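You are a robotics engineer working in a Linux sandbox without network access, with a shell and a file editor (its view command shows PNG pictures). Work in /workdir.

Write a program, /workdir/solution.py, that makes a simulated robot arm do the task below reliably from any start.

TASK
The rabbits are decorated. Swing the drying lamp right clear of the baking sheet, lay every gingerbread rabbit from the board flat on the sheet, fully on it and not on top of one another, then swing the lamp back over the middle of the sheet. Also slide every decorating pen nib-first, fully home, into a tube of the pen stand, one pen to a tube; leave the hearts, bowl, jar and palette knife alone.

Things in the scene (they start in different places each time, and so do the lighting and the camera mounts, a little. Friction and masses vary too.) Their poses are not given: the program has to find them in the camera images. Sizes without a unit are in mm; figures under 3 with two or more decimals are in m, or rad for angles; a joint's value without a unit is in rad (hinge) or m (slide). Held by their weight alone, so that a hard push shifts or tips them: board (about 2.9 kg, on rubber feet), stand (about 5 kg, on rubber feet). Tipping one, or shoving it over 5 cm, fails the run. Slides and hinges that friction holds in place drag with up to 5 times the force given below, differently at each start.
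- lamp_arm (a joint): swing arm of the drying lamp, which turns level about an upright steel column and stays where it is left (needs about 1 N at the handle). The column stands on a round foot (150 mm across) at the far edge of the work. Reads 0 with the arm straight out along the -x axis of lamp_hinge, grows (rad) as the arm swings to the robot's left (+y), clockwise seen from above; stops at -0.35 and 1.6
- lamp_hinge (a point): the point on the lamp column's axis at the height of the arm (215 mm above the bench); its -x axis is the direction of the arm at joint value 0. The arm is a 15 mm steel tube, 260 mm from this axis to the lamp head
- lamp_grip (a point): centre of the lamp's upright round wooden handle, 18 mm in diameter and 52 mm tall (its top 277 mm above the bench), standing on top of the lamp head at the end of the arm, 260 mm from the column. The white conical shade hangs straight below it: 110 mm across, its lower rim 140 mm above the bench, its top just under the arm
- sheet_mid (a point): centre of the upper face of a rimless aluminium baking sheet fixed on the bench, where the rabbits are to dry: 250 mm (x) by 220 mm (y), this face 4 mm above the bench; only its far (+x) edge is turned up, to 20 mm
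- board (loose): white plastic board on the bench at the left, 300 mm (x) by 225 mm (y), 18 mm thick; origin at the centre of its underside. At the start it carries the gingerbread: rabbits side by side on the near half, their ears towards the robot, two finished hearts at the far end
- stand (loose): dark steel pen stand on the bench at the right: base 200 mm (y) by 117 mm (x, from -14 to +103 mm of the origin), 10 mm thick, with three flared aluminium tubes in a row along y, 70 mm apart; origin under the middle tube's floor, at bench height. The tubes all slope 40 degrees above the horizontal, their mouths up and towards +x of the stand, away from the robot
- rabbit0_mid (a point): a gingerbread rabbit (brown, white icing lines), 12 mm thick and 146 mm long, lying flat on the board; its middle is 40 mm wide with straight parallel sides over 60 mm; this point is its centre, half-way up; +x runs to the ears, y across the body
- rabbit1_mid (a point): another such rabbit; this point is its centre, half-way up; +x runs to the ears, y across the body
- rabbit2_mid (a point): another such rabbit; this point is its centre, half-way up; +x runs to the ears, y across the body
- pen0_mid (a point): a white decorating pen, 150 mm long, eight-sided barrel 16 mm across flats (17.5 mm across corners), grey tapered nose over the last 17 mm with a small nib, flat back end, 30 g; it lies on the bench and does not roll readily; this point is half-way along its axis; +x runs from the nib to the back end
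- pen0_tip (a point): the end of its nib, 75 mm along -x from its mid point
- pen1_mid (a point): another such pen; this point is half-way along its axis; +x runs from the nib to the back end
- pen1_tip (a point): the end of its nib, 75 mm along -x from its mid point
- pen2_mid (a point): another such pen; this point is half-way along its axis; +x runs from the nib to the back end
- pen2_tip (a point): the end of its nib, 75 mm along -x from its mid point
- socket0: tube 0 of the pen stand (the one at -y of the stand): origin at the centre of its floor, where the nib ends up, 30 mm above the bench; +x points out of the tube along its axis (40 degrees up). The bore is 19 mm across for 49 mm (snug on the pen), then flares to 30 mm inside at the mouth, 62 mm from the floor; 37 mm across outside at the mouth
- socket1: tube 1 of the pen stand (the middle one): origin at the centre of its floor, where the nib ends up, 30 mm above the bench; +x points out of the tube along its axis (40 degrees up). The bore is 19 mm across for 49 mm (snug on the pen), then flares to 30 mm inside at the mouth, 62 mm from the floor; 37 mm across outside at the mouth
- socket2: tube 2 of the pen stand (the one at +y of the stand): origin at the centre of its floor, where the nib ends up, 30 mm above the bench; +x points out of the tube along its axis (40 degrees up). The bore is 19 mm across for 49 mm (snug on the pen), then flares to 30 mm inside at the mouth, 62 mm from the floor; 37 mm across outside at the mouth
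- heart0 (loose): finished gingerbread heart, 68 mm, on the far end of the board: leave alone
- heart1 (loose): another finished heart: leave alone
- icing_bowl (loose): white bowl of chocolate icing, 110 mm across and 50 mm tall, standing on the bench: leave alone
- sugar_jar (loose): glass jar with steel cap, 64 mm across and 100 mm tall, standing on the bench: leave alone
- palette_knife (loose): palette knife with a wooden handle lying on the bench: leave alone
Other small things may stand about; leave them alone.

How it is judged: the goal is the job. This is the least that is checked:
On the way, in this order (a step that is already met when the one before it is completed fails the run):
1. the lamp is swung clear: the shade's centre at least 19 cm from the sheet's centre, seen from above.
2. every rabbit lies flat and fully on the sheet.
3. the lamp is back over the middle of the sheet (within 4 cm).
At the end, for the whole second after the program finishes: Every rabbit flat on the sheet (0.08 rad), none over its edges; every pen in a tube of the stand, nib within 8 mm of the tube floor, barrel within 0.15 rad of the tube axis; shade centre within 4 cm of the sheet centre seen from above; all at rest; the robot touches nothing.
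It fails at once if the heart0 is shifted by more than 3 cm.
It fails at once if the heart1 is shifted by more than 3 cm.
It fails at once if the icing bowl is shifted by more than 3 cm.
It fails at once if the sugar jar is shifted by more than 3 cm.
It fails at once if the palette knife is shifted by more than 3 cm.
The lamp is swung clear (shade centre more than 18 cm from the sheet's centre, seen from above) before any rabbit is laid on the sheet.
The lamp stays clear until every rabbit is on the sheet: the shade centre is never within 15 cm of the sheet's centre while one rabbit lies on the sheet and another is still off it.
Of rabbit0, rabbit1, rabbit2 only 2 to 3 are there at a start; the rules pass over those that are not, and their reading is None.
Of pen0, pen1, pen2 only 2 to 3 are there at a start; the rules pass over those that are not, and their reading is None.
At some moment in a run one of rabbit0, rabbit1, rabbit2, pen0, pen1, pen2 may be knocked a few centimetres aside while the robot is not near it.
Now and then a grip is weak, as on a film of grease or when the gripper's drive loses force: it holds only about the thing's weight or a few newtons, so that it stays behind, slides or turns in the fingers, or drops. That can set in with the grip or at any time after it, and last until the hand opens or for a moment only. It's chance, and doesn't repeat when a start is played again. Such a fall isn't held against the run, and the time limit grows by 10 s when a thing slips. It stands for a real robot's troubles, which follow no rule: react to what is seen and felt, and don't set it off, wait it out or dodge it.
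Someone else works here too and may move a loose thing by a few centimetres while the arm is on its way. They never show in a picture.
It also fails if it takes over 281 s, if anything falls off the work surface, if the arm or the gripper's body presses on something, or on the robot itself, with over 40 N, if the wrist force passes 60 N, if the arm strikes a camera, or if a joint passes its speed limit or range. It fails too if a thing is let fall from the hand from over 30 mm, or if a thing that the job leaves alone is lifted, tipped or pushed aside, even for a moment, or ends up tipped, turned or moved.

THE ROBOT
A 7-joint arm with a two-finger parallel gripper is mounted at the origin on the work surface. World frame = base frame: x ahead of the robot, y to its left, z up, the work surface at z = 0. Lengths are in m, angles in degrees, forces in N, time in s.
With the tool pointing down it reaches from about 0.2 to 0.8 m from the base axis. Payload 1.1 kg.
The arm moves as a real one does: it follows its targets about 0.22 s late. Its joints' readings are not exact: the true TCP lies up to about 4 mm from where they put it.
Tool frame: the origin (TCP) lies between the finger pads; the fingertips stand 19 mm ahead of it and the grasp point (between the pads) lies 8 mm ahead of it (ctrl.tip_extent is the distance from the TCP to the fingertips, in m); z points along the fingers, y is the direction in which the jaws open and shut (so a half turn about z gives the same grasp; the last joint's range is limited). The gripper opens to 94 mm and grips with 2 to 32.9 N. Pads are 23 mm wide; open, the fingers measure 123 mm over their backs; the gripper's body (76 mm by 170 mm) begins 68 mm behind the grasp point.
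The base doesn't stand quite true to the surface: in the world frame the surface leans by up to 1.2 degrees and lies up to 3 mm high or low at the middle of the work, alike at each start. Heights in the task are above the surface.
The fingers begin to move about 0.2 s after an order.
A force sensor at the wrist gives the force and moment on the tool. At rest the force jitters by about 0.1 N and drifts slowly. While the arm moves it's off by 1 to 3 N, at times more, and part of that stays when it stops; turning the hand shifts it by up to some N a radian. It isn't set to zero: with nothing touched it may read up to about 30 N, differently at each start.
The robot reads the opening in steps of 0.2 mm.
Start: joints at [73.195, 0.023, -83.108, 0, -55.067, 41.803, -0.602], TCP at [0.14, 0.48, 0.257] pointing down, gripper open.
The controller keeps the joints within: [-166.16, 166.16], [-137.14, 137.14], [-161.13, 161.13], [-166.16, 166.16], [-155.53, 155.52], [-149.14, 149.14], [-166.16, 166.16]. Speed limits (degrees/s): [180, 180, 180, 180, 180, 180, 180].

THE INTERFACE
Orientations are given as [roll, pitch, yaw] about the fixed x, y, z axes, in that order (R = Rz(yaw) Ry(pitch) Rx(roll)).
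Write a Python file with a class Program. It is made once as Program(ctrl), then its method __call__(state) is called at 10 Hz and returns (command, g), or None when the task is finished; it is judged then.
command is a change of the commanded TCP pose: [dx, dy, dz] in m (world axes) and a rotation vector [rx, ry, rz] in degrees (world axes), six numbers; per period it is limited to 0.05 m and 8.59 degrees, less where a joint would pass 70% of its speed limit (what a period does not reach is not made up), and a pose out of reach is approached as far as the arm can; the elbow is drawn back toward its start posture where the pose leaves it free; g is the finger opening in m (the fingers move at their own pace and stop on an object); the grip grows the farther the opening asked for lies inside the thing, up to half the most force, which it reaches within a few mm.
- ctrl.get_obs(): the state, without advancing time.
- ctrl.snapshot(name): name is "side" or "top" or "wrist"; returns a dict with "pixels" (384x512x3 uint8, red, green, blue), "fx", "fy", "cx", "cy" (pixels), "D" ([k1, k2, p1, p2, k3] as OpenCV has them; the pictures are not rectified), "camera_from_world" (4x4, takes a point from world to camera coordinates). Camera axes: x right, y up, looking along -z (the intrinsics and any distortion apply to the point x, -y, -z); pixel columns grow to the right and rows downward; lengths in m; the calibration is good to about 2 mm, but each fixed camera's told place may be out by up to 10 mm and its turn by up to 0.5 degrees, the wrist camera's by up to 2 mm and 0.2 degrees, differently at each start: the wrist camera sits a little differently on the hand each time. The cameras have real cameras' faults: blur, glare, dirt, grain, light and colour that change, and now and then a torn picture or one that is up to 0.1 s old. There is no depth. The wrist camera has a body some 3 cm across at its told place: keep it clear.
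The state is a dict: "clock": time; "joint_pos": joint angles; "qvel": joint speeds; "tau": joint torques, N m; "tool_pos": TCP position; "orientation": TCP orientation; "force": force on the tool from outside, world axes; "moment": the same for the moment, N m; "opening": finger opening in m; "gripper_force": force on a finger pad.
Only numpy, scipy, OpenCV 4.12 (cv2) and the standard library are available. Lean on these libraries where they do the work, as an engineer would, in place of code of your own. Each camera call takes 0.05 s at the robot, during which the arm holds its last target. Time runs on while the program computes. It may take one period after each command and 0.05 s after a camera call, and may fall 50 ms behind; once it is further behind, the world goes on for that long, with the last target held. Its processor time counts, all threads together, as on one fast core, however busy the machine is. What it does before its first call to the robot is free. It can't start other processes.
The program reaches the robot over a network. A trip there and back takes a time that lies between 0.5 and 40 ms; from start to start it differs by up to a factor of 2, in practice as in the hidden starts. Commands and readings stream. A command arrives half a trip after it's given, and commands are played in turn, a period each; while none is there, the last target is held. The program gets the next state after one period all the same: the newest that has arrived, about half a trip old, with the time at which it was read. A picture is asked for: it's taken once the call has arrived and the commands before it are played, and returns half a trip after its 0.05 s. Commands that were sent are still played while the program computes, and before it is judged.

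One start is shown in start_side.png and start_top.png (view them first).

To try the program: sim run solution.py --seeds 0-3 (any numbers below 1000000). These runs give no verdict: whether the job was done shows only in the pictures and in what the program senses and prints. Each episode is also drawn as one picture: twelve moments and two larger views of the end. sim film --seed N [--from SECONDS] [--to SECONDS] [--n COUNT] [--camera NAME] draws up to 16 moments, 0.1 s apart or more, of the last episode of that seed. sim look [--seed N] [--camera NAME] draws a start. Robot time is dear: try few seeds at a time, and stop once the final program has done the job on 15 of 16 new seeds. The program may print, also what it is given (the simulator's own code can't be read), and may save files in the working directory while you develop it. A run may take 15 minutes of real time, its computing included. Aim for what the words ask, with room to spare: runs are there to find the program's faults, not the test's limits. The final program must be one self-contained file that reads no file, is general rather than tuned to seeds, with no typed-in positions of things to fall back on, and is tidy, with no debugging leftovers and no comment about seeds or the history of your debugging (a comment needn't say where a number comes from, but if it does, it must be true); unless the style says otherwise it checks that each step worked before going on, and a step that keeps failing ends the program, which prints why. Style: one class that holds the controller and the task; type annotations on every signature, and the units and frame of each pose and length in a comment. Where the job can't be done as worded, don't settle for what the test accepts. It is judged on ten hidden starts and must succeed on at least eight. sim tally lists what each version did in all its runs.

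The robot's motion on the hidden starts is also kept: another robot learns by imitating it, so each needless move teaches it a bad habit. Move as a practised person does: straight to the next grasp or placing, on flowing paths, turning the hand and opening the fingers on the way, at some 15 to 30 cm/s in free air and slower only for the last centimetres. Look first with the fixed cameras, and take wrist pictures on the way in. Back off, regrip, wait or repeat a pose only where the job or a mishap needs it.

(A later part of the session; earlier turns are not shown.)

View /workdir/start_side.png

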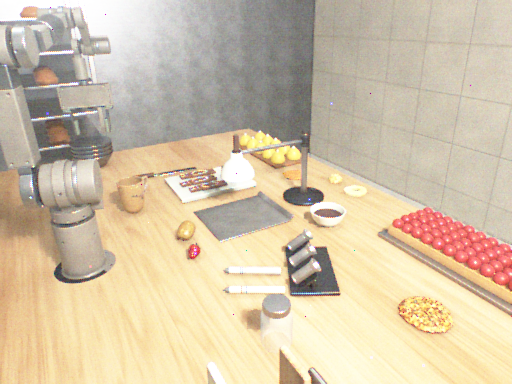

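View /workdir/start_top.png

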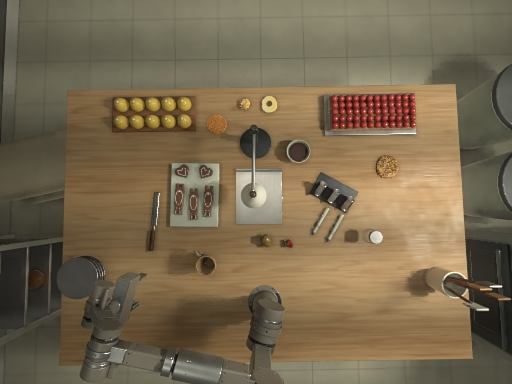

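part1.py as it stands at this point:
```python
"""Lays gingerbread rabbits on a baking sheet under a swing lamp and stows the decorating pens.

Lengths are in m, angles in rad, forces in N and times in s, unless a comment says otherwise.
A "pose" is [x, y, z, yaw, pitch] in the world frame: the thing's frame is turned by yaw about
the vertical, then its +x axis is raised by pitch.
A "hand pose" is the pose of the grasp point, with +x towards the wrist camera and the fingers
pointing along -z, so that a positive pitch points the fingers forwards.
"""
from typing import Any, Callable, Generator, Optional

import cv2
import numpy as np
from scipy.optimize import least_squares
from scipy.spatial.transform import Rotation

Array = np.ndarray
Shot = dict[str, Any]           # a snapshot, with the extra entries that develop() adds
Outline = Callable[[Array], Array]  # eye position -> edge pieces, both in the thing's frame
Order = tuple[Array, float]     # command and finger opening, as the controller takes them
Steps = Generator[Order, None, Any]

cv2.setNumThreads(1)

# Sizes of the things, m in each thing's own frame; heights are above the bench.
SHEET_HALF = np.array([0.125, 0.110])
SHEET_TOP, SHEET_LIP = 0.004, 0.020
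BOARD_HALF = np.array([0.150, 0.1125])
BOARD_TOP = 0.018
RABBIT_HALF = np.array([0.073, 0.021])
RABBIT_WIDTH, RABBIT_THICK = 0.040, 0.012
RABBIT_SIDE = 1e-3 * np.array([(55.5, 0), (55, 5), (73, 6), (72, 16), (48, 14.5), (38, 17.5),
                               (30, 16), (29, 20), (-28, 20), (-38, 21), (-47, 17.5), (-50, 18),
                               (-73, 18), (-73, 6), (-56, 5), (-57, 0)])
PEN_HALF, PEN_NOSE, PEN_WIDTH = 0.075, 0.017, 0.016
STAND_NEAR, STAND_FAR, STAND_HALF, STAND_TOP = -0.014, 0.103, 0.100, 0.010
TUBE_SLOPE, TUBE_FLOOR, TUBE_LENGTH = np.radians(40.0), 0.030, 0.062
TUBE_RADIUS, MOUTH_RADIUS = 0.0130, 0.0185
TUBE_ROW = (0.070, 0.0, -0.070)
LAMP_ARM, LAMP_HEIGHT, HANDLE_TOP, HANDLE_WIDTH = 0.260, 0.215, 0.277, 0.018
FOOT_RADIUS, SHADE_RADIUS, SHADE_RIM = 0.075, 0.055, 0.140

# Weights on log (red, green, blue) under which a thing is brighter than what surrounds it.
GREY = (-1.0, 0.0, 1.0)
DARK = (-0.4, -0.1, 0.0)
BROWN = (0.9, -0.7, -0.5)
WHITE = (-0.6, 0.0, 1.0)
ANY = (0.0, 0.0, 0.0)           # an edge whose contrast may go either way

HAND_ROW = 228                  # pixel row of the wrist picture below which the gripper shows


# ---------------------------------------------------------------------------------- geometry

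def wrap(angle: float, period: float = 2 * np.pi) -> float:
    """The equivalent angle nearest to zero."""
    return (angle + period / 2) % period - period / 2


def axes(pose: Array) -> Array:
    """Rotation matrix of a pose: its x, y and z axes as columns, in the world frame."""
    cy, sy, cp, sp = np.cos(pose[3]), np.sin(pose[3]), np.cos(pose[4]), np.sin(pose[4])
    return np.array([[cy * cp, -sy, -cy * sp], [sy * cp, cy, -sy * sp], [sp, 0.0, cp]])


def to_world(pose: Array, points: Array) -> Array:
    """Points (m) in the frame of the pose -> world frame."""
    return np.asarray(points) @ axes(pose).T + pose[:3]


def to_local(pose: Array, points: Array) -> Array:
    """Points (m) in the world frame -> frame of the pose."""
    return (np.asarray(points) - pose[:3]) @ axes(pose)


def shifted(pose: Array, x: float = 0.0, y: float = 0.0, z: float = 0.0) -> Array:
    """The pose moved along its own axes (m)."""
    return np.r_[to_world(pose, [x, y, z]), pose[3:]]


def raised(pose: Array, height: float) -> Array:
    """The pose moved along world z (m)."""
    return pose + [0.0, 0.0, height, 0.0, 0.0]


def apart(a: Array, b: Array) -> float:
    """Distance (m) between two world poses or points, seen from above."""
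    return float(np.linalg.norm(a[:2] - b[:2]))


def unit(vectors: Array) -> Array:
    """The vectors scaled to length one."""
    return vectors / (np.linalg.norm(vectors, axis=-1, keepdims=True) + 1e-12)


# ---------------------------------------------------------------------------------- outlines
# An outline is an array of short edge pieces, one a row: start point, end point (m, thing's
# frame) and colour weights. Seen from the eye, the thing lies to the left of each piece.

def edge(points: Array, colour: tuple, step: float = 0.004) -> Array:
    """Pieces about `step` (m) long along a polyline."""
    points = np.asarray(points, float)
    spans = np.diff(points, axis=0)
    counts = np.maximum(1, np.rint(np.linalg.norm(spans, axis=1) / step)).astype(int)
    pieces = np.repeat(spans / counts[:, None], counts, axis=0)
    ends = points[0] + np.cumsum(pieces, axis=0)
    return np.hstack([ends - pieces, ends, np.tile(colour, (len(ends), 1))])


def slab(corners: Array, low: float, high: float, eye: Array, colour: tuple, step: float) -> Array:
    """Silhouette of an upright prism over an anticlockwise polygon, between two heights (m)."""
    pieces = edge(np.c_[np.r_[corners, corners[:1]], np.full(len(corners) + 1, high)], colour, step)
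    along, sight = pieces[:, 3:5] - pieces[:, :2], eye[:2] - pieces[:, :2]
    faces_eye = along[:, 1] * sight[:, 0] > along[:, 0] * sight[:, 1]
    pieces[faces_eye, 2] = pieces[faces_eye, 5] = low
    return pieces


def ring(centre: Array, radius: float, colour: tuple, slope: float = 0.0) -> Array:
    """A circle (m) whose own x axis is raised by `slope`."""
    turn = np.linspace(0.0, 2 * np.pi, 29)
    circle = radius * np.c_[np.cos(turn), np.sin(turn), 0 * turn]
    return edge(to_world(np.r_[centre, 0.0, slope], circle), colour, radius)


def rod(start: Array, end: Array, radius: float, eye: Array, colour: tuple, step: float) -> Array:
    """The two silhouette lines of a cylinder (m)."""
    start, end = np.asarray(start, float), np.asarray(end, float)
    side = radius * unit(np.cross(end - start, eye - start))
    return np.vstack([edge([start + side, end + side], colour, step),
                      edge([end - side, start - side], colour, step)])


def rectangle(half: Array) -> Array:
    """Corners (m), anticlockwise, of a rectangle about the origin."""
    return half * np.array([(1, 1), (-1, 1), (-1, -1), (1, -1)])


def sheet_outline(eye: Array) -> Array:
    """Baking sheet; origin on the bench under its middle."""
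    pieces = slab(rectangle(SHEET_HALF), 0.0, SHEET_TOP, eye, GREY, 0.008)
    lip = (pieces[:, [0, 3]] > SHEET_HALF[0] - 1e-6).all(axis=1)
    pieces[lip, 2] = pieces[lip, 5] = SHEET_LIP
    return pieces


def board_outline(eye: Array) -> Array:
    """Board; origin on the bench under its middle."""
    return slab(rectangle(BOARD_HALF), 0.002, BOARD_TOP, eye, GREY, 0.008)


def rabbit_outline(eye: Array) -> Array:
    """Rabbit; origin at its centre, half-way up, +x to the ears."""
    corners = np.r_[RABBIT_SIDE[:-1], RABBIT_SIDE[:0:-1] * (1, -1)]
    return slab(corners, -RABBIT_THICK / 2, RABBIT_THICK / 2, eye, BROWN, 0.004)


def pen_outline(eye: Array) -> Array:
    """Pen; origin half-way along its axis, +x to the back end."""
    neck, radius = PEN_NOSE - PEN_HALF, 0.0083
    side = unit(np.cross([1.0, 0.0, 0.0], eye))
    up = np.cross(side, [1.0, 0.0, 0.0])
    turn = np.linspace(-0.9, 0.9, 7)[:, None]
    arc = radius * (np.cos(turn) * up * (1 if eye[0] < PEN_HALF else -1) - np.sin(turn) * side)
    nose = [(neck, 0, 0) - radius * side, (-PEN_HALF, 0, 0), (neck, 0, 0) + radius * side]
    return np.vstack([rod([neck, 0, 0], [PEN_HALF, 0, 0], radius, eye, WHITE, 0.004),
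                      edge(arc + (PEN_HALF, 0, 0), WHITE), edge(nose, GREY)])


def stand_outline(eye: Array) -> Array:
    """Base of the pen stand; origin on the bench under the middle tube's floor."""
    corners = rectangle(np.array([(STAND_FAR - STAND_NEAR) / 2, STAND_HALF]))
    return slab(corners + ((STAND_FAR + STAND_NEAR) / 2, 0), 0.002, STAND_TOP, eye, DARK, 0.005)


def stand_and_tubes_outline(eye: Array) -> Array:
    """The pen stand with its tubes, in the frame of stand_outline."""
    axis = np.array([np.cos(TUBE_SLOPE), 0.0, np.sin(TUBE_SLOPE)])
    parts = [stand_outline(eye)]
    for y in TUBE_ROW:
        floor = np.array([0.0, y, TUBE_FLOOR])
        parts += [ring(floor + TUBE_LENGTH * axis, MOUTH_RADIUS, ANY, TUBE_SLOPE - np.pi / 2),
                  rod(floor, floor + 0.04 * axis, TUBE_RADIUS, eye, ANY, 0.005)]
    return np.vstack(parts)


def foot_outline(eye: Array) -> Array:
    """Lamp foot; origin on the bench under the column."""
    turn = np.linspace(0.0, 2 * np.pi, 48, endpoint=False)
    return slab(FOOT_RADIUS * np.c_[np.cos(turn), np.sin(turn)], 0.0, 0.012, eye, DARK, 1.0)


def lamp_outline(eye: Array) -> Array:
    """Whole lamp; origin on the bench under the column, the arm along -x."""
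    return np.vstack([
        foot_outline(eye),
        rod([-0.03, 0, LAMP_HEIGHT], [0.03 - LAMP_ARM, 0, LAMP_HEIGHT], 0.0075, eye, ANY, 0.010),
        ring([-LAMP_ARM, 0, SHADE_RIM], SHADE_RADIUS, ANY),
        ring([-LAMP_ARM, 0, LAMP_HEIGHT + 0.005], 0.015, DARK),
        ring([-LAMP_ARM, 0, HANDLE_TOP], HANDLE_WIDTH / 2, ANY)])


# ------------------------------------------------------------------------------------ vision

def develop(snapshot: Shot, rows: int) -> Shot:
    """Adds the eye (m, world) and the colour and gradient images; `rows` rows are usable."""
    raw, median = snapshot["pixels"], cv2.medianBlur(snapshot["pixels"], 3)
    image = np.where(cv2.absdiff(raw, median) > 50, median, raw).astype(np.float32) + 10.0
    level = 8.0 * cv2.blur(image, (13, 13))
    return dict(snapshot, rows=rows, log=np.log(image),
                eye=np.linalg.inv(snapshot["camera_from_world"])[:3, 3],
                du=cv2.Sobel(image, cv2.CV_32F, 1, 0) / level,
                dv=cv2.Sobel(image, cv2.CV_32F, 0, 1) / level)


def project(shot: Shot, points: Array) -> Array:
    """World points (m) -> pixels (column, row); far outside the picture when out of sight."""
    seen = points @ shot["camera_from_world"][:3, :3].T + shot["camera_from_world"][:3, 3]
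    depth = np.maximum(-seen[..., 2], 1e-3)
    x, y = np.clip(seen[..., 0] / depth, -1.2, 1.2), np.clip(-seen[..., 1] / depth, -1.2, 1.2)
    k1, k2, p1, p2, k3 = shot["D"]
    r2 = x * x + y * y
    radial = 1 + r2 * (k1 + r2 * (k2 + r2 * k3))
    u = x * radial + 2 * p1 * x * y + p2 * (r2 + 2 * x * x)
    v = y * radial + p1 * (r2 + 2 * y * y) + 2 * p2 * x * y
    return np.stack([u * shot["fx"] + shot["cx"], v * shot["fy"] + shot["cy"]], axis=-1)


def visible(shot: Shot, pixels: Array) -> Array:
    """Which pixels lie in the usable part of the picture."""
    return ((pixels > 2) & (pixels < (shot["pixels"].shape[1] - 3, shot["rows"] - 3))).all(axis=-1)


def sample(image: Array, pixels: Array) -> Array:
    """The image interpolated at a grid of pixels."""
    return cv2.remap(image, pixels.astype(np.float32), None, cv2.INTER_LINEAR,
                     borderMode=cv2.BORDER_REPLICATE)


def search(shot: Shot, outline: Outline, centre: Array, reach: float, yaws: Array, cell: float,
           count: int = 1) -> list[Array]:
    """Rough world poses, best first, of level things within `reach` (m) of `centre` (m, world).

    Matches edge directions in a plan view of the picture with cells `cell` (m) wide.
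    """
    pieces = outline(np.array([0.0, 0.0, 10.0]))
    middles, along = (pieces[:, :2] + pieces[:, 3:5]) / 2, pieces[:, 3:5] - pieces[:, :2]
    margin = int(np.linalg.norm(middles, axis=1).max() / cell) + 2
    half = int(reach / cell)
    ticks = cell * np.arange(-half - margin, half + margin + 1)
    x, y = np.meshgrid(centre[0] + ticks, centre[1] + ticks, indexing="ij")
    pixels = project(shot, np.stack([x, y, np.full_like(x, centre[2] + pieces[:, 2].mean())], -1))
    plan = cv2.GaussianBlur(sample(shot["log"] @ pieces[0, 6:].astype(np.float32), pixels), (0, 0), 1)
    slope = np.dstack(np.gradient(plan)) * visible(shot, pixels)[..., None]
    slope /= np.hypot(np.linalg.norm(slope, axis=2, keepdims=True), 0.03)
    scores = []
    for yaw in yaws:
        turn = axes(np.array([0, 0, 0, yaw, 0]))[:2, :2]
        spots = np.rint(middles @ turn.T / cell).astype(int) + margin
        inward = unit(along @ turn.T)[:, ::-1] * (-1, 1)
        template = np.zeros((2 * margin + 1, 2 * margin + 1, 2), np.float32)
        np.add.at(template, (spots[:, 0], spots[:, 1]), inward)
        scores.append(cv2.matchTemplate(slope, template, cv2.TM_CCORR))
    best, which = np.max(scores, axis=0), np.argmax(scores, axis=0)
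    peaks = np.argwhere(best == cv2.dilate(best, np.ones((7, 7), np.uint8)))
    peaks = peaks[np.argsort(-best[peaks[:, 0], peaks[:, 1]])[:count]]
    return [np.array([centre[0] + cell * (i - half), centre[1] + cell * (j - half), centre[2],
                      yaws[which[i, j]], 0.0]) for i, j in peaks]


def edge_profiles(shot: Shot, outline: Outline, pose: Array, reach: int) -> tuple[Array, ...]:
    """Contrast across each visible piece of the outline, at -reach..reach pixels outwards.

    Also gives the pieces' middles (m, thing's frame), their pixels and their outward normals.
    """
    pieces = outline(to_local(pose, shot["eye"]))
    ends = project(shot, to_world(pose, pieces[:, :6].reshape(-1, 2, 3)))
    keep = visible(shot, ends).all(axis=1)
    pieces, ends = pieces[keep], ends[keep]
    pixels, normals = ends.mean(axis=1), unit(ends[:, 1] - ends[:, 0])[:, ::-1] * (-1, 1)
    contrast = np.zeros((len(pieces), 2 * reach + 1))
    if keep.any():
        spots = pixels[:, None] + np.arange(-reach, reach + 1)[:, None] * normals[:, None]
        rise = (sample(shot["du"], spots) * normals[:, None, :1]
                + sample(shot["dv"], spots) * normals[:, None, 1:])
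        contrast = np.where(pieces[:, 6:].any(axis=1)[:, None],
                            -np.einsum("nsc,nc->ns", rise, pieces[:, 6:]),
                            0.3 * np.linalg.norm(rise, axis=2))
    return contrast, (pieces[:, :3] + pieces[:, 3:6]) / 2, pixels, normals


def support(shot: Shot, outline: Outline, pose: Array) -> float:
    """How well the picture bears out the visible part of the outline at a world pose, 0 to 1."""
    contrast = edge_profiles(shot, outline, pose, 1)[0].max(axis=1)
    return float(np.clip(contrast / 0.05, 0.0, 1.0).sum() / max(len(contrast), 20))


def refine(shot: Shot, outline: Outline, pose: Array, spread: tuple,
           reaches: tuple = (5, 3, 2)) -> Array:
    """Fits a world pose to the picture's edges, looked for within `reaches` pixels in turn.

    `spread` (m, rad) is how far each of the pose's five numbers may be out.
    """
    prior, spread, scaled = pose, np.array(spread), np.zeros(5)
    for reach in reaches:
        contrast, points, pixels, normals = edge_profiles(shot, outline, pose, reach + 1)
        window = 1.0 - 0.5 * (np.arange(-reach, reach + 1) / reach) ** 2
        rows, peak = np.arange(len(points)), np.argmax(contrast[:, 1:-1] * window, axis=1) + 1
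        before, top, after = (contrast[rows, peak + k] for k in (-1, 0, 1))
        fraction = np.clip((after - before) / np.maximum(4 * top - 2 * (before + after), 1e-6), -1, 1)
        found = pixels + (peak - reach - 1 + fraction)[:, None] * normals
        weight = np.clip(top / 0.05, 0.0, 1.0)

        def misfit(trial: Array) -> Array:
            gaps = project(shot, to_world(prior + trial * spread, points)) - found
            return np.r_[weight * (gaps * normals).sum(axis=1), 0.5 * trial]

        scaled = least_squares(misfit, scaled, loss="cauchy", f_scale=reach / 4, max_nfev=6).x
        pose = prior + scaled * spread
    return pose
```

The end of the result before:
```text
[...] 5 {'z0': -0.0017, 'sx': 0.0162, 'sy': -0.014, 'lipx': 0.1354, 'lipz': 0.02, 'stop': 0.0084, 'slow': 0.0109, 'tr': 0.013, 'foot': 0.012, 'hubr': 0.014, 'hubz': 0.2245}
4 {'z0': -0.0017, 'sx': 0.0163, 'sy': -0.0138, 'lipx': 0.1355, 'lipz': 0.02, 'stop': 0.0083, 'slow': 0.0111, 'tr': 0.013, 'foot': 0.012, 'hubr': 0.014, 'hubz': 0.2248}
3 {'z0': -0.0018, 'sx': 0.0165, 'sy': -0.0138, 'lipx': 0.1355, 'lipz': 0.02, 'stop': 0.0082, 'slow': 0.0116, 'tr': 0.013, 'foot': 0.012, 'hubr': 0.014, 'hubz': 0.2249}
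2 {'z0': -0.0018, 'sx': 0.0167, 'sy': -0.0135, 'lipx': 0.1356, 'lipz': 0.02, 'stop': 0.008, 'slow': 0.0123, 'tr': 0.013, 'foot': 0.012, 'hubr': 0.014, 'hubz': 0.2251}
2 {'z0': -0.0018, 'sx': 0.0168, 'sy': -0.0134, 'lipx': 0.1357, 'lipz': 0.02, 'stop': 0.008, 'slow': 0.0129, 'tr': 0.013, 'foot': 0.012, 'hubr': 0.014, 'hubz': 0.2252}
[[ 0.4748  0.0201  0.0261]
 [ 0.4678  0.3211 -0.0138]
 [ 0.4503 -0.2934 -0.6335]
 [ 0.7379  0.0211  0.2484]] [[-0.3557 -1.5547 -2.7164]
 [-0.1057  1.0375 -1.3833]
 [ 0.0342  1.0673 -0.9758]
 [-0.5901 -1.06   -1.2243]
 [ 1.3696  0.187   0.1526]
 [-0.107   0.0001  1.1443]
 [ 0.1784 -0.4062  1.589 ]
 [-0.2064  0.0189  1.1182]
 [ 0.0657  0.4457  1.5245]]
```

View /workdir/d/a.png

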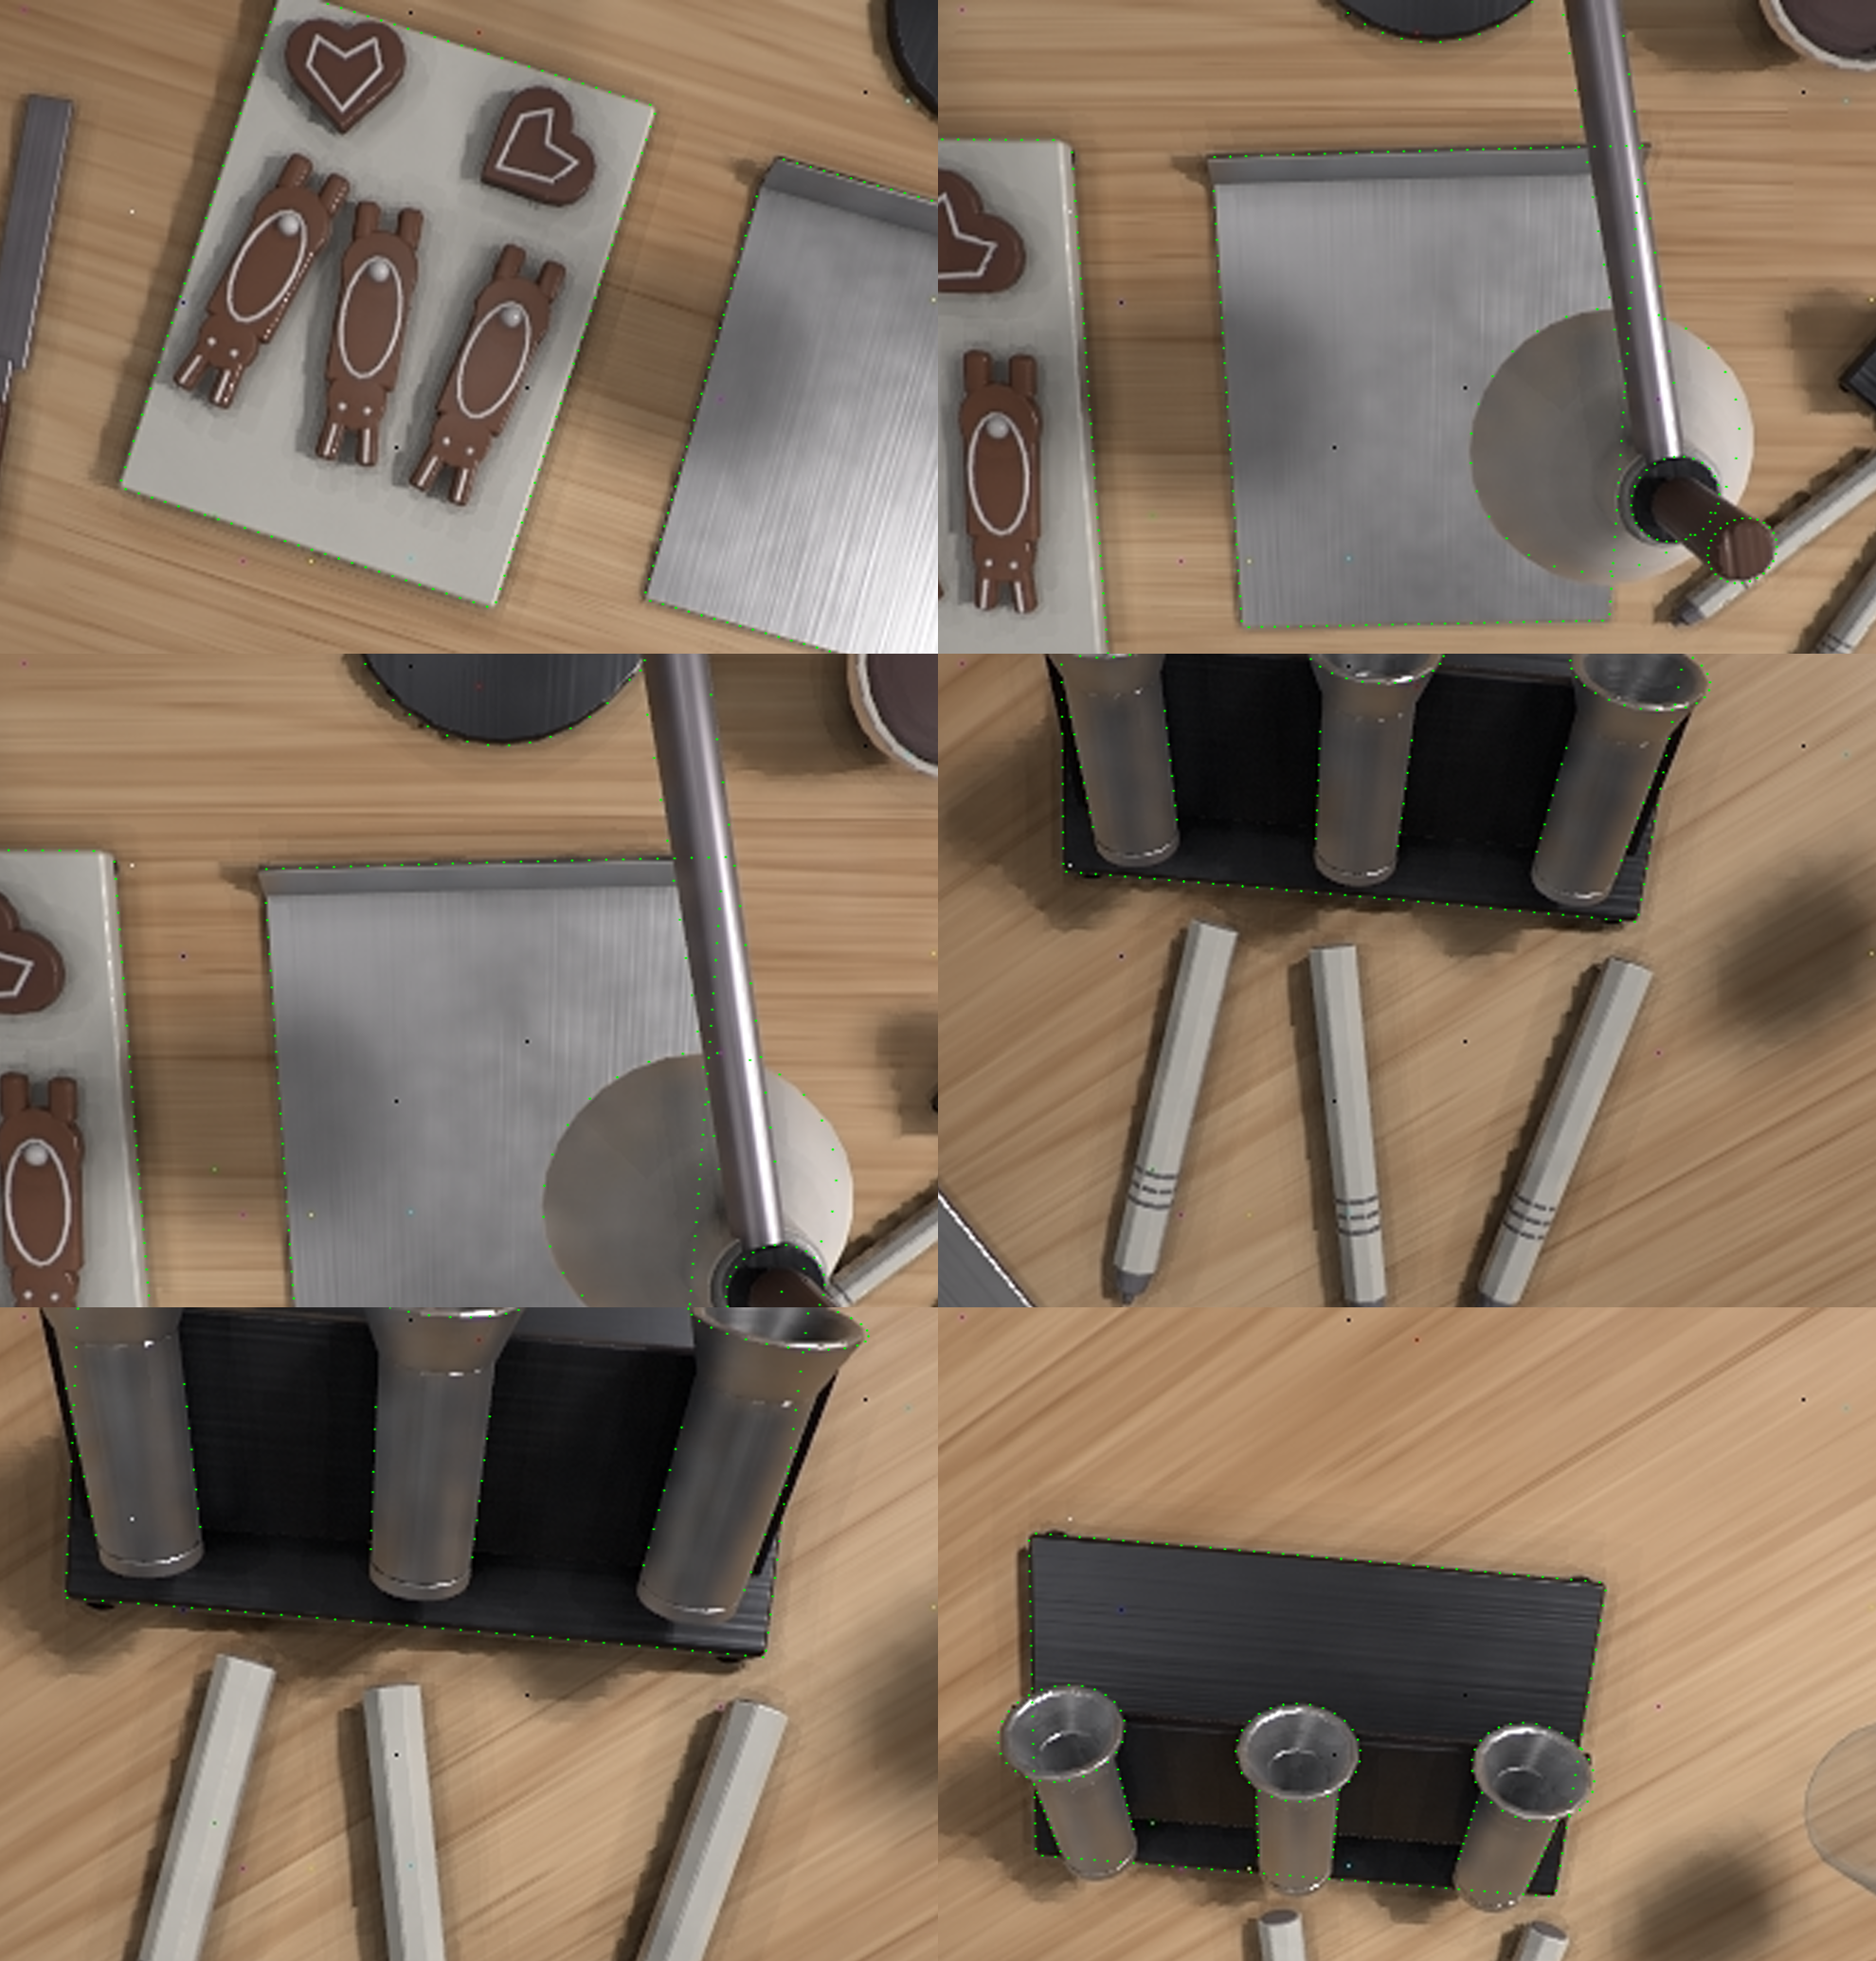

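```bash
cd /workdir; python3 - <<'E'
s=open('part1.py').read()
def rep(a,b):
    global s
    assert s.count(a)==1,a
    s=s.replace(a,b)
s=s[s.index('from typing'):]
s='''"""Lays gingerbread rabbits on a baking sheet under a swing lamp and stows the decorating pens.

Lengths are in m, angles in rad, forces in N and times in s, unless a comment says otherwise.
The bench frame is the robot's world frame, leaned so that the bench top is z = 0.
A "pose" is [x, y, z, yaw, pitch], in the bench frame unless a comment says otherwise: the
thing's frame is turned by yaw about the vertical, then its +x axis is raised by pitch.
The hand frame has its origin at the grasp point, +x towards the wrist camera, y along the
jaws' travel and the fingers along -z, so that a positive pitch points the fingers forwards.
"""
'''+s
s=s.replace('world frame ->','bench frame ->').replace('-> world frame','-> bench frame').replace('in the world frame','in the bench frame').replace('along world z','upwards').replace('two world poses','two poses').replace('(m, world)','(m, bench frame)').replace('World points (m)','Points (m, bench frame)').replace('world pose','pose').replace('to_world','to_bench')
rep('import least_squares','import least_squares, linear_sum_assignment')
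rep('SHEET_TOP, SHEET_LIP = 0.004, 0.020','SHEET_TOP, SHEET_LIP, SHEET_LIP_X = 0.004, 0.020, 0.1355')
rep('    pieces[lip, 2] = pieces[lip, 5] = SHEET_LIP\n','    pieces[np.ix_(lip, [0, 2, 3, 5])] = (SHEET_LIP_X, SHEET_LIP) * 2\n')
rep('0.002, STAND_TOP, eye','0.009, STAND_TOP, eye')
rep('ring([-LAMP_ARM, 0, LAMP_HEIGHT + 0.005], 0.015, DARK)','ring([-LAMP_ARM, 0, LAMP_HEIGHT + 0.010], 0.014, DARK)')
rep('0.075, 0.055, 0.140','0.075, 0.057, 0.140')
rep('PEN_HALF, PEN_NOSE, PEN_WIDTH = 0.075, 0.017, 0.016','PEN_HALF, PEN_NECK, PEN_WIDTH, PEN_RADIUS = 0.075, -0.058, 0.016, 0.0083\nPEN_RINGS = (-0.019, -0.0245, -0.0305)  # dark rings printed on the barrel')
a=s.index('    neck, radius = PEN_NOSE');b=s.index('def stand_outline')
s=s[:a]+'''    side = unit(np.cross([1.0, 0.0, 0.0], eye))
    turn = np.linspace(-0.9, 0.9, 7)[:, None]
    arc = PEN_RADIUS * (np.cos(turn) * np.cross(side, [1.0, 0.0, 0.0]) - np.sin(turn) * side)
    return np.vstack([rod([PEN_NECK, 0, 0], [PEN_HALF, 0, 0], PEN_RADIUS, eye, WHITE, 0.004),
                      edge(arc + (PEN_HALF, 0, 0), BRIGHT),
                      edge(arc[::-1] + (PEN_NECK, 0, 0), BRIGHT)])


'''+s[b:]
rep('ANY = (','BRIGHT = (0.0, 0.0, 0.7)\nANY = (')
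rep('''def develop(snapshot: Shot, rows: int) -> Shot:
    """Adds the eye (m, bench frame) and the colour and gradient images; `rows` rows are usable."""''','''def viewed(shot: Shot, view: Array) -> Shot:
    """The shot for use in another frame; `view` (4x4, m) takes that frame to the camera's."""
    return dict(shot, view=view, eye=np.linalg.inv(view)[:3, 3])


def develop(snapshot: Shot, rows: int) -> Shot:
    """Adds log-colour and relative gradient images; the top `rows` pixel rows are usable."""''')
rep('''                eye=np.linalg.inv(snapshot["camera_from_world"])[:3, 3],\n''','')
rep('''shot["camera_from_world"][:3, :3].T + shot["camera_from_world"][:3, 3]''','''shot["view"][:3, :3].T + shot["view"][:3, 3]''')
rep('''    return float(np.clip(contrast / 0.05, 0.0, 1.0).sum() / max(len(contrast), 20))''','''    if len(contrast) < 16:
        return 0.0
    sections = [part.mean() for part in np.array_split(np.clip(contrast / 0.05, 0.0, 1.0), 4)]
    return float(np.mean(sections) + min(sections)) / 2''')
rep('''        scaled = least_squares(misfit, scaled, loss="cauchy", f_scale=reach / 4, max_nfev=6).x''','''        scaled = least_squares(misfit, scaled, loss="soft_l1", f_scale=reach / 6, max_nfev=8,
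                               xtol=0.01, ftol=0.01).x''')
s+='''

def locate(shot: Shot, outline: Outline, guess: Array, reach: float, spread: tuple) -> Array:
    """Pose of a large level thing within `reach` (m) of a guessed pose."""
    rough = search(shot, outline, guess, reach, guess[3] + np.linspace(-0.16, 0.16, 9), 0.004)[0]
    return refine(shot, outline, rough, spread)


def slide_pen(shot: Shot, pose: Array) -> tuple[Array, float]:
    """Slides a pen's pose along its axis onto its ends and rings; gives it and its merit."""
    stations = np.arange(-0.16, 0.16, 0.001)
    eye = to_local(pose, shot["eye"])
    side = unit(np.cross([1.0, 0.0, 0.0], eye))
    top = np.cross(side, [1.0, 0.0, 0.0])
    lanes = np.outer([-0.013, -0.003, 0, 0.003, 0.013], side) + np.outer([0, 1, 1, 1, 0], top) * 0.008
    pixels = project(shot, to_bench(pose, lanes[:, None] + np.outer(stations, [1.0, 0.0, 0.0])))
    seen, colour = visible(shot, pixels[2]), sample(shot["log"], pixels)
    white, blue = colour @ WHITE, colour[1:4, :, 2].mean(axis=0)
    barrel = np.clip((white[1:4].mean(axis=0) - white[[0, 4]].max(axis=0)) / 0.08 - 1, -1, 1) * seen
    ahead, behind = np.roll(blue, -3), np.roll(blue, 3)
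    step = np.tanh((ahead - behind) / 0.5) * seen
    dip = np.tanh((np.minimum(ahead, behind) - blue).clip(0) / 0.3) * seen
    shifts = np.arange(-0.07, 0.07, 0.0005)

    def at(values: Array, x: float) -> Array:
        return np.interp(shifts + x, stations, values)

    cover = np.cumsum(barrel) / 40
    merit = (at(cover, PEN_HALF) - at(cover, PEN_NECK) - at(step, PEN_HALF) + at(step, PEN_NECK)
             + 0.5 * sum(at(dip, x) for x in PEN_RINGS))
    return shifted(pose, shifts[np.argmax(merit)]), float(merit.max())


def footprint(pose: Array, outline: Outline) -> Array:
    """Points (m, bench frame) round a thing's outline as seen from above."""
    return to_bench(pose, outline(np.array([0.0, 0.0, 10.0]))[:, :3])


def distinct(shot: Shot, outline: Outline, poses: list[Array], width: float,
             least: float) -> list[Array]:
    """Those poses of long things `width` (m) wide that have `least` support and don't overlap."""
    kept: list[Array] = []
    spine = np.outer(np.linspace(-0.055, 0.055, 12), [1.0, 0.0, 0.0])
    for pose in poses:
        lines = (to_local(other, to_bench(pose, spine)) for other in kept)
        overlaps = any((np.abs(line[:, :2]) < (0.07, 0.6 * width)).all(axis=1).sum() > 2
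                       for line in lines)
        if not overlaps and support(shot, outline, pose) >= least:
            kept.append(pose)
    return kept[:3]
'''
open('part1.py','w').write(s)
E
cat > part2.py <<'E'


# ------------------------------------------------------------------------------------ motion

def timetable(start: Array, legs: list[Leg]) -> Array:
    """Hand poses, one a period, from rest to rest along legs whose corners are rounded."""
    corners = np.array([start] + [leg[0] for leg in legs]) * POSE_METRIC
    points, limits = [corners[:1]], [[0.0]]
    blend = np.linspace(0.0, 1.0, 25)[1:, None]
    for i, (_, speed, radius) in enumerate(legs, 1):
        here, corner = points[-1][-1], corners[i]
        after = corners[min(i + 1, len(legs))]
        enter = corner + unit(here - corner) * min(radius, np.linalg.norm(here - corner))
        leave = corner + unit(after - corner) * min(radius, 0.6 * np.linalg.norm(after - corner))
        points += [here + blend * (enter - here),
                   (1 - blend) ** 2 * enter + 2 * blend * (1 - blend) * corner + blend ** 2 * leave]
        limits.append(np.full(2 * len(blend), speed))
    points, limits = np.vstack(points), np.concatenate(limits)
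    keep = np.r_[True, np.linalg.norm(np.diff(points, axis=0), axis=1) > 1e-7]
    points, limits = points[keep], limits[keep]
    if len(points) < 3:
        return np.array([legs[-1][0]])
    lengths = np.linalg.norm(np.diff(points, axis=0), axis=1)
    bend = np.linalg.norm(np.diff(unit(np.diff(points, axis=0)), axis=0), axis=1)
    bend /= (lengths[1:] + lengths[:-1]) / 2
    squared = np.r_[0.0, np.minimum(limits[1:-1] ** 2, 2 * ACCELERATION / (bend + 1e-6)), 0.0]
    gain = 2 * ACCELERATION * np.r_[0.0, np.cumsum(lengths)]
    speeds = np.sqrt((squared + np.abs(gain[:, None] - gain)).min(axis=1))
    times = np.r_[0.0, np.cumsum(2 * lengths / (speeds[1:] + speeds[:-1]))]
    ticks = np.linspace(0.0, times[-1], int(np.ceil(times[-1] / PERIOD)) + 1)[1:]
    return np.stack([np.interp(ticks, times, column) for column in points.T], axis=1) / POSE_METRIC


def facing(pose: Array, yaw: float) -> Array:
    """The level pose at the same place, turned by half turns to lie nearest to `yaw`."""
    return np.r_[pose[:3], yaw + wrap(pose[3] - yaw, np.pi), 0.0]


def bearing(pose: Array) -> float:
    """Direction from the robot's base to a pose, rad from the bench frame's +x."""
    return float(np.arctan2(pose[1], pose[0]))


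def side_room(hand: Array, width: float, obstacles: Array) -> Array:
    """Free space (m) left and right of a thing `width` (m) wide that a hand pose would grasp.

    `obstacles` are points (m, bench frame) on whatever a finger must not come down on.
    """
    points = to_local(hand, obstacles)
    across = points[np.abs(points[:, 0]) < PAD_HALF + 0.004, 1]
    return np.array([across[across > 0].min(initial=0.1),
                     (-across[across < 0]).min(initial=0.1)]) - width / 2


class Program:
    """Holds the controller and carries out the task, one command a period."""

    def __init__(self, ctrl: Any) -> None:
        self.ctrl = ctrl
        self.steps: Optional[Steps] = None
        self.state: dict[str, Any] = {}
        self.target = np.zeros(5)           # commanded hand pose
        self.opening = WIDE_OPEN            # commanded finger opening, m
        self.mount = np.eye(4)              # takes the hand frame to the wrist camera's, m
        self.sheet = self.board = self.stand = self.lamp = np.zeros(5)   # poses
        self.rabbits: list[Array] = []      # poses of the rabbits still to be laid
        self.pens: list[Array] = []         # poses of the pens still to be stowed
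        self.rabbit_count = self.pen_count = 0
        self.laid: list[Array] = []         # poses of the rabbits on the sheet
        self.filled: list[float] = []       # y (m, stand's frame) of the tubes that hold a pen
        self.exit: list[Leg] = []           # way clear of the thing last let go of

    def __call__(self, state: dict[str, Any]) -> Optional[Order]:
        self.state = state
        if self.steps is None:
            self.steps = self.run()
        try:
            return next(self.steps, None)
        except RuntimeError as reason:
            print(f"Stopped at {state['clock']:.1f} s: {reason}")
            return None

    def run(self) -> Steps:
        """The whole job. The pens are stowed while the lamp is out of the way."""
        self.survey()
        yield from self.swing_lamp_clear()
        yield from self.lay_rabbits()
        yield from self.stow_pens()
        yield from self.recheck_rabbits()
        yield from self.swing_lamp_back()
        yield from self.move([])
        yield from self.settle()
        print(f"Done: {len(self.laid)} rabbits laid, {len(self.filled)} pens stowed, lamp back.")

    def note(self, text: str) -> None:
        """Reports a mishap."""
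        print(f"{self.state['clock']:.1f} s: {text}")

    # ------------------------------------------------------------------------------ the robot

    def hand_frame(self) -> Array:
        """Takes the hand frame to the bench frame (4x4, m), by the robot's latest reading."""
        turn = Rotation.from_euler("xyz", self.state["orientation"], degrees=True).as_matrix()
        frame = np.eye(4)
        frame[:3, :3] = turn * (-1.0, 1.0, -1.0)
        frame[:3, 3] = self.state["tool_pos"] + GRASP_AHEAD * turn[:, 2]
        return np.linalg.inv(BENCH) @ frame

    def hand(self) -> Array:
        """The hand's pose as read."""
        frame = self.hand_frame()
        yaw = self.target[3] + wrap(np.arctan2(-frame[0, 1], frame[1, 1]) - self.target[3])
        return np.r_[frame[:3, 3], yaw, np.arctan2(frame[2, 0], frame[2, 2])]

    def force(self) -> Array:
        """Wrist force reading, N in the bench frame; only its changes mean anything."""
        return self.state["force"] @ BENCH[:3, :3]

    def command(self, pose: Array, frame: Optional[Array] = None) -> Order:
        """The order that takes the target, or else a hand frame (4x4, m), to a hand pose."""
        old_axes = axes(self.target) if frame is None else frame[:3, :3]
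        old_place = self.target[:3] if frame is None else frame[:3, 3]
        shift = pose[:3] - old_place + GRASP_AHEAD * (axes(pose) - old_axes)[:, 2]
        turn = Rotation.from_matrix(axes(pose) @ old_axes.T).as_rotvec(degrees=True)
        self.target = pose.copy()
        return np.r_[BENCH[:3, :3] @ shift, BENCH[:3, :3] @ turn], self.opening

    def wait(self, periods: int) -> Steps:
        """Holds the target."""
        for _ in range(periods):
            yield self.command(self.target)

    def settle(self, lag: float = 0.003) -> Steps:
        """Waits until the hand is within `lag` (m) of its target."""
        for _ in range(6):
            if np.linalg.norm((self.hand() - self.target) * POSE_METRIC) < lag:
                return
            yield self.command(self.target)

    def move(self, legs: list[Leg], opening: Optional[float] = None,
             stop: Callable[[], bool] = lambda: False) -> Steps:
        """Follows the pending exit and the legs; gives False if `stop` cut the motion short.

        The fingers go to `opening` (m) on the way, once the exit is behind them.
        """
        start, exit_legs, self.exit = self.target, self.exit, []
        clear = 0.8 * np.linalg.norm(exit_legs[0][0][:3] - start[:3]) if exit_legs else 0.0
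        for pose in timetable(start, exit_legs + legs):
            if opening is not None and np.linalg.norm(self.hand()[:3] - start[:3]) >= clear:
                self.opening = opening
            yield self.command(pose)
            if stop():
                return False
        if opening is not None:
            self.opening = opening
        return True

    def lower(self, legs: list[Leg], opening: Optional[float] = None, limit: float = TOUCH,
              abort: Callable[[], bool] = lambda: False) -> Steps:
        """Moves along legs that end going down, but eases off when pressing with `limit` (N).

        Gives how far (m) above its goal the hand ended, or None if `abort` cut it short.
        """
        goal = legs[-1][0]
        free = [self.force()[2]]

        def pressing() -> bool:
            if self.force()[2] - np.median(free[-8:]) > limit:
                return True
            free.append(self.force()[2])
            return False

        touched = not (yield from self.move(legs, opening, lambda: abort() or pressing()))
        if abort():
            return None
        for _ in range(2):
            if not touched:
                yield self.command(goal)
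                touched = pressing()
        if touched:
            yield self.command(np.r_[self.target[:2], self.hand()[2] + 0.0005, self.target[3:]])
        return float(self.target[2] - goal[2])

    def grip(self, width: float, squeeze: float = 0.012) -> Steps:
        """Closes the fingers by `squeeze` (m) on a thing `width` (m) wide; gives if they hold it."""
        self.opening = width - squeeze
        yield from self.wait(2)
        for _ in range(8):
            before = self.state["opening"]
            yield from self.wait(1)
            if self.state["opening"] < width + 0.003 and before - self.state["opening"] < 0.003:
                break
        return self.holding() and abs(self.state["opening"] - width) < 0.005

    def holding(self) -> bool:
        """Whether something keeps the fingers from closing as far as they were told to."""
        return self.state["opening"] > self.opening + 0.0015

    def release(self, opening: float, exit_legs: list[Leg]) -> Steps:
        """Opens the fingers to `opening` (m); the next move starts along `exit_legs`."""
        self.opening = opening
        yield from self.wait(2)
        self.exit = exit_legs

    def picture(self, camera: str) -> Shot:
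        """A picture, for use in the bench frame."""
        snapshot = self.ctrl.snapshot(camera)
        shot = develop(snapshot, HAND_ROW if camera == "wrist" else len(snapshot["pixels"]))
        return viewed(shot, snapshot["camera_from_world"] @ BENCH)

    # -------------------------------------------------------------------------------- looking

    def survey(self) -> None:
        """Finds everything roughly in the top camera's picture."""
        self.target = self.hand()
        self.mount = self.picture("wrist")["view"] @ self.hand_frame()
        for _ in range(TRIES):
            shot = self.picture("top")
            self.sheet = self.find_large(shot, sheet_outline, (0.5, 0.0), 0.0, 0.25)
            self.board = self.find_large(shot, board_outline, self.sheet[:2] + (0, 0.3), 0.0, 0.25)
            beside = self.sheet[:2] - (0, 0.35)
            self.stand = self.find_large(shot, stand_outline, beside, bearing(beside), 0.7)
            foot = search(shot, foot_outline, shifted(self.sheet, LAMP_ARM), 0.1, np.zeros(1), 0.004)
            self.lamp = self.find_lamp(shot, refine(shot, foot_outline, foot[0], LEVEL, (2,)))
            self.rabbits = self.find_rabbits(shot, self.board, 0.15, NEAR_YAWS)
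            self.pens = self.find_pens(shot, shifted(self.stand, -0.1), 0.16, NEAR_YAWS)
            things = ((sheet_outline, self.sheet), (board_outline, self.board),
                      (stand_outline, self.stand), (lamp_outline, self.lamp))
            if self.rabbits and self.pens and min(support(shot, *t) for t in things) > 0.5:
                self.rabbit_count, self.pen_count = max(len(self.rabbits), 2), max(len(self.pens), 2)
                return
        raise RuntimeError("the top camera does not show the sheet, board, lamp, stand and parts")

    @staticmethod
    def find_large(shot: Shot, outline: Outline, around: Array, yaw: float, swing: float) -> Array:
        """Pose of a large thing within 0.2 m of `around` (m, bench x, y) and `swing` of `yaw`."""
        yaws = yaw + np.arange(-swing, swing, 0.07)
        rough = search(shot, outline, np.r_[around, 0.0], 0.2, yaws, 0.006)[0]
        return refine(shot, outline, rough, LEVEL, (2, 2))

    @staticmethod
    def find_lamp(shot: Shot, foot: Array) -> Array:
        """The lamp's pose in the top picture, given its foot's."""
        poses = [np.r_[foot[:3], yaw, 0.0] for yaw in np.arange(-1.7, 0.5, 0.025)]
        best = max(poses, key=lambda pose: support(shot, lamp_outline, pose))
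        return refine(shot, lamp_outline, best, LEVEL, (2, 2))

    def floor(self, place: Array) -> float:
        """Height (m, bench frame) of whatever surface lies under a place."""
        for pose, half, top in ((self.board, BOARD_HALF, BOARD_TOP), (self.sheet, SHEET_HALF, SHEET_TOP),
                                (shifted(self.stand, STAND_MIDDLE), STAND_HALF, STAND_TOP)):
            if (np.abs(to_local(pose, place[:3])[:2]) < half).all():
                return pose[2] + top
        return min((self.board, self.sheet, self.stand), key=lambda pose: apart(pose, place))[2]

    def resting(self, shot: Shot, pose: Array, height: float) -> Array:
        """A pose moved along its line of sight to `height` (m) above the surface under it."""
        sight = pose[:3] - shot["eye"]
        return np.r_[pose[:3] + sight * (self.floor(pose) + height - pose[2]) / sight[2], pose[3:]]

    def find_rabbits(self, shot: Shot, around: Array, reach: float, yaws: Array) -> list[Array]:
        """Poses of rabbits within `reach` (m) of a pose, their bodies at `yaws` to its x axis."""
        centre = np.r_[around[:2], self.floor(around) + RABBIT_THICK / 2]
        rough = search(shot, rabbit_outline, centre, reach, around[3] + np.pi + yaws, 0.003, 8)
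        rough = [self.resting(shot, pose, RABBIT_THICK / 2) for pose in rough]
        poses = [refine(shot, rabbit_outline, pose, LEVEL, (4, 2))
                 for pose in distinct(shot, rabbit_outline, rough, RABBIT_WIDTH, 0.3)]
        return distinct(shot, rabbit_outline, poses, RABBIT_WIDTH, 0.65)

    def find_pens(self, shot: Shot, around: Array, reach: float, yaws: Array) -> list[Array]:
        """Poses of loose pens within `reach` (m) of a pose, lying at `yaws` to its x axis."""
        centre = np.r_[around[:2], self.stand[2] + PEN_WIDTH / 2]
        found = []
        for rough in search(shot, pen_outline, centre, reach, around[3] + yaws, 0.003, 8):
            if support(shot, pen_outline, rough) < 0.3:
                continue
            pose = facing(refine(shot, pen_outline, rough, LEVEL, (3,)), bearing(rough))
            forwards, merit = slide_pen(shot, pose)
            backwards, back_merit = slide_pen(shot, pose + [0, 0, 0, np.pi, 0])
            pose = backwards if back_merit > merit + 0.4 else forwards
            x, y, _ = to_local(self.stand, pose[:3])
            stowed = (-0.03 < x < 0.13 and abs(wrap(pose[3] - self.stand[3], np.pi)) < 0.6
                      and any(apart(to_local(pose, self.seen_at(shot, tube, pose)) * (0, 1, 0),
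                                    np.zeros(2)) < 0.012 for tube in self.filled))
            if max(merit, back_merit) > PEN_MERIT and not stowed:
                found.append((max(merit, back_merit), self.resting(shot, pose, PEN_WIDTH / 2)))
        poses = [pose for _, pose in sorted(found, key=lambda item: -item[0])]
        return [refine(shot, pen_outline, pose, LEVEL, (2,))
                for pose in distinct(shot, pen_outline, poses, PEN_WIDTH, 0.5)]
E
```

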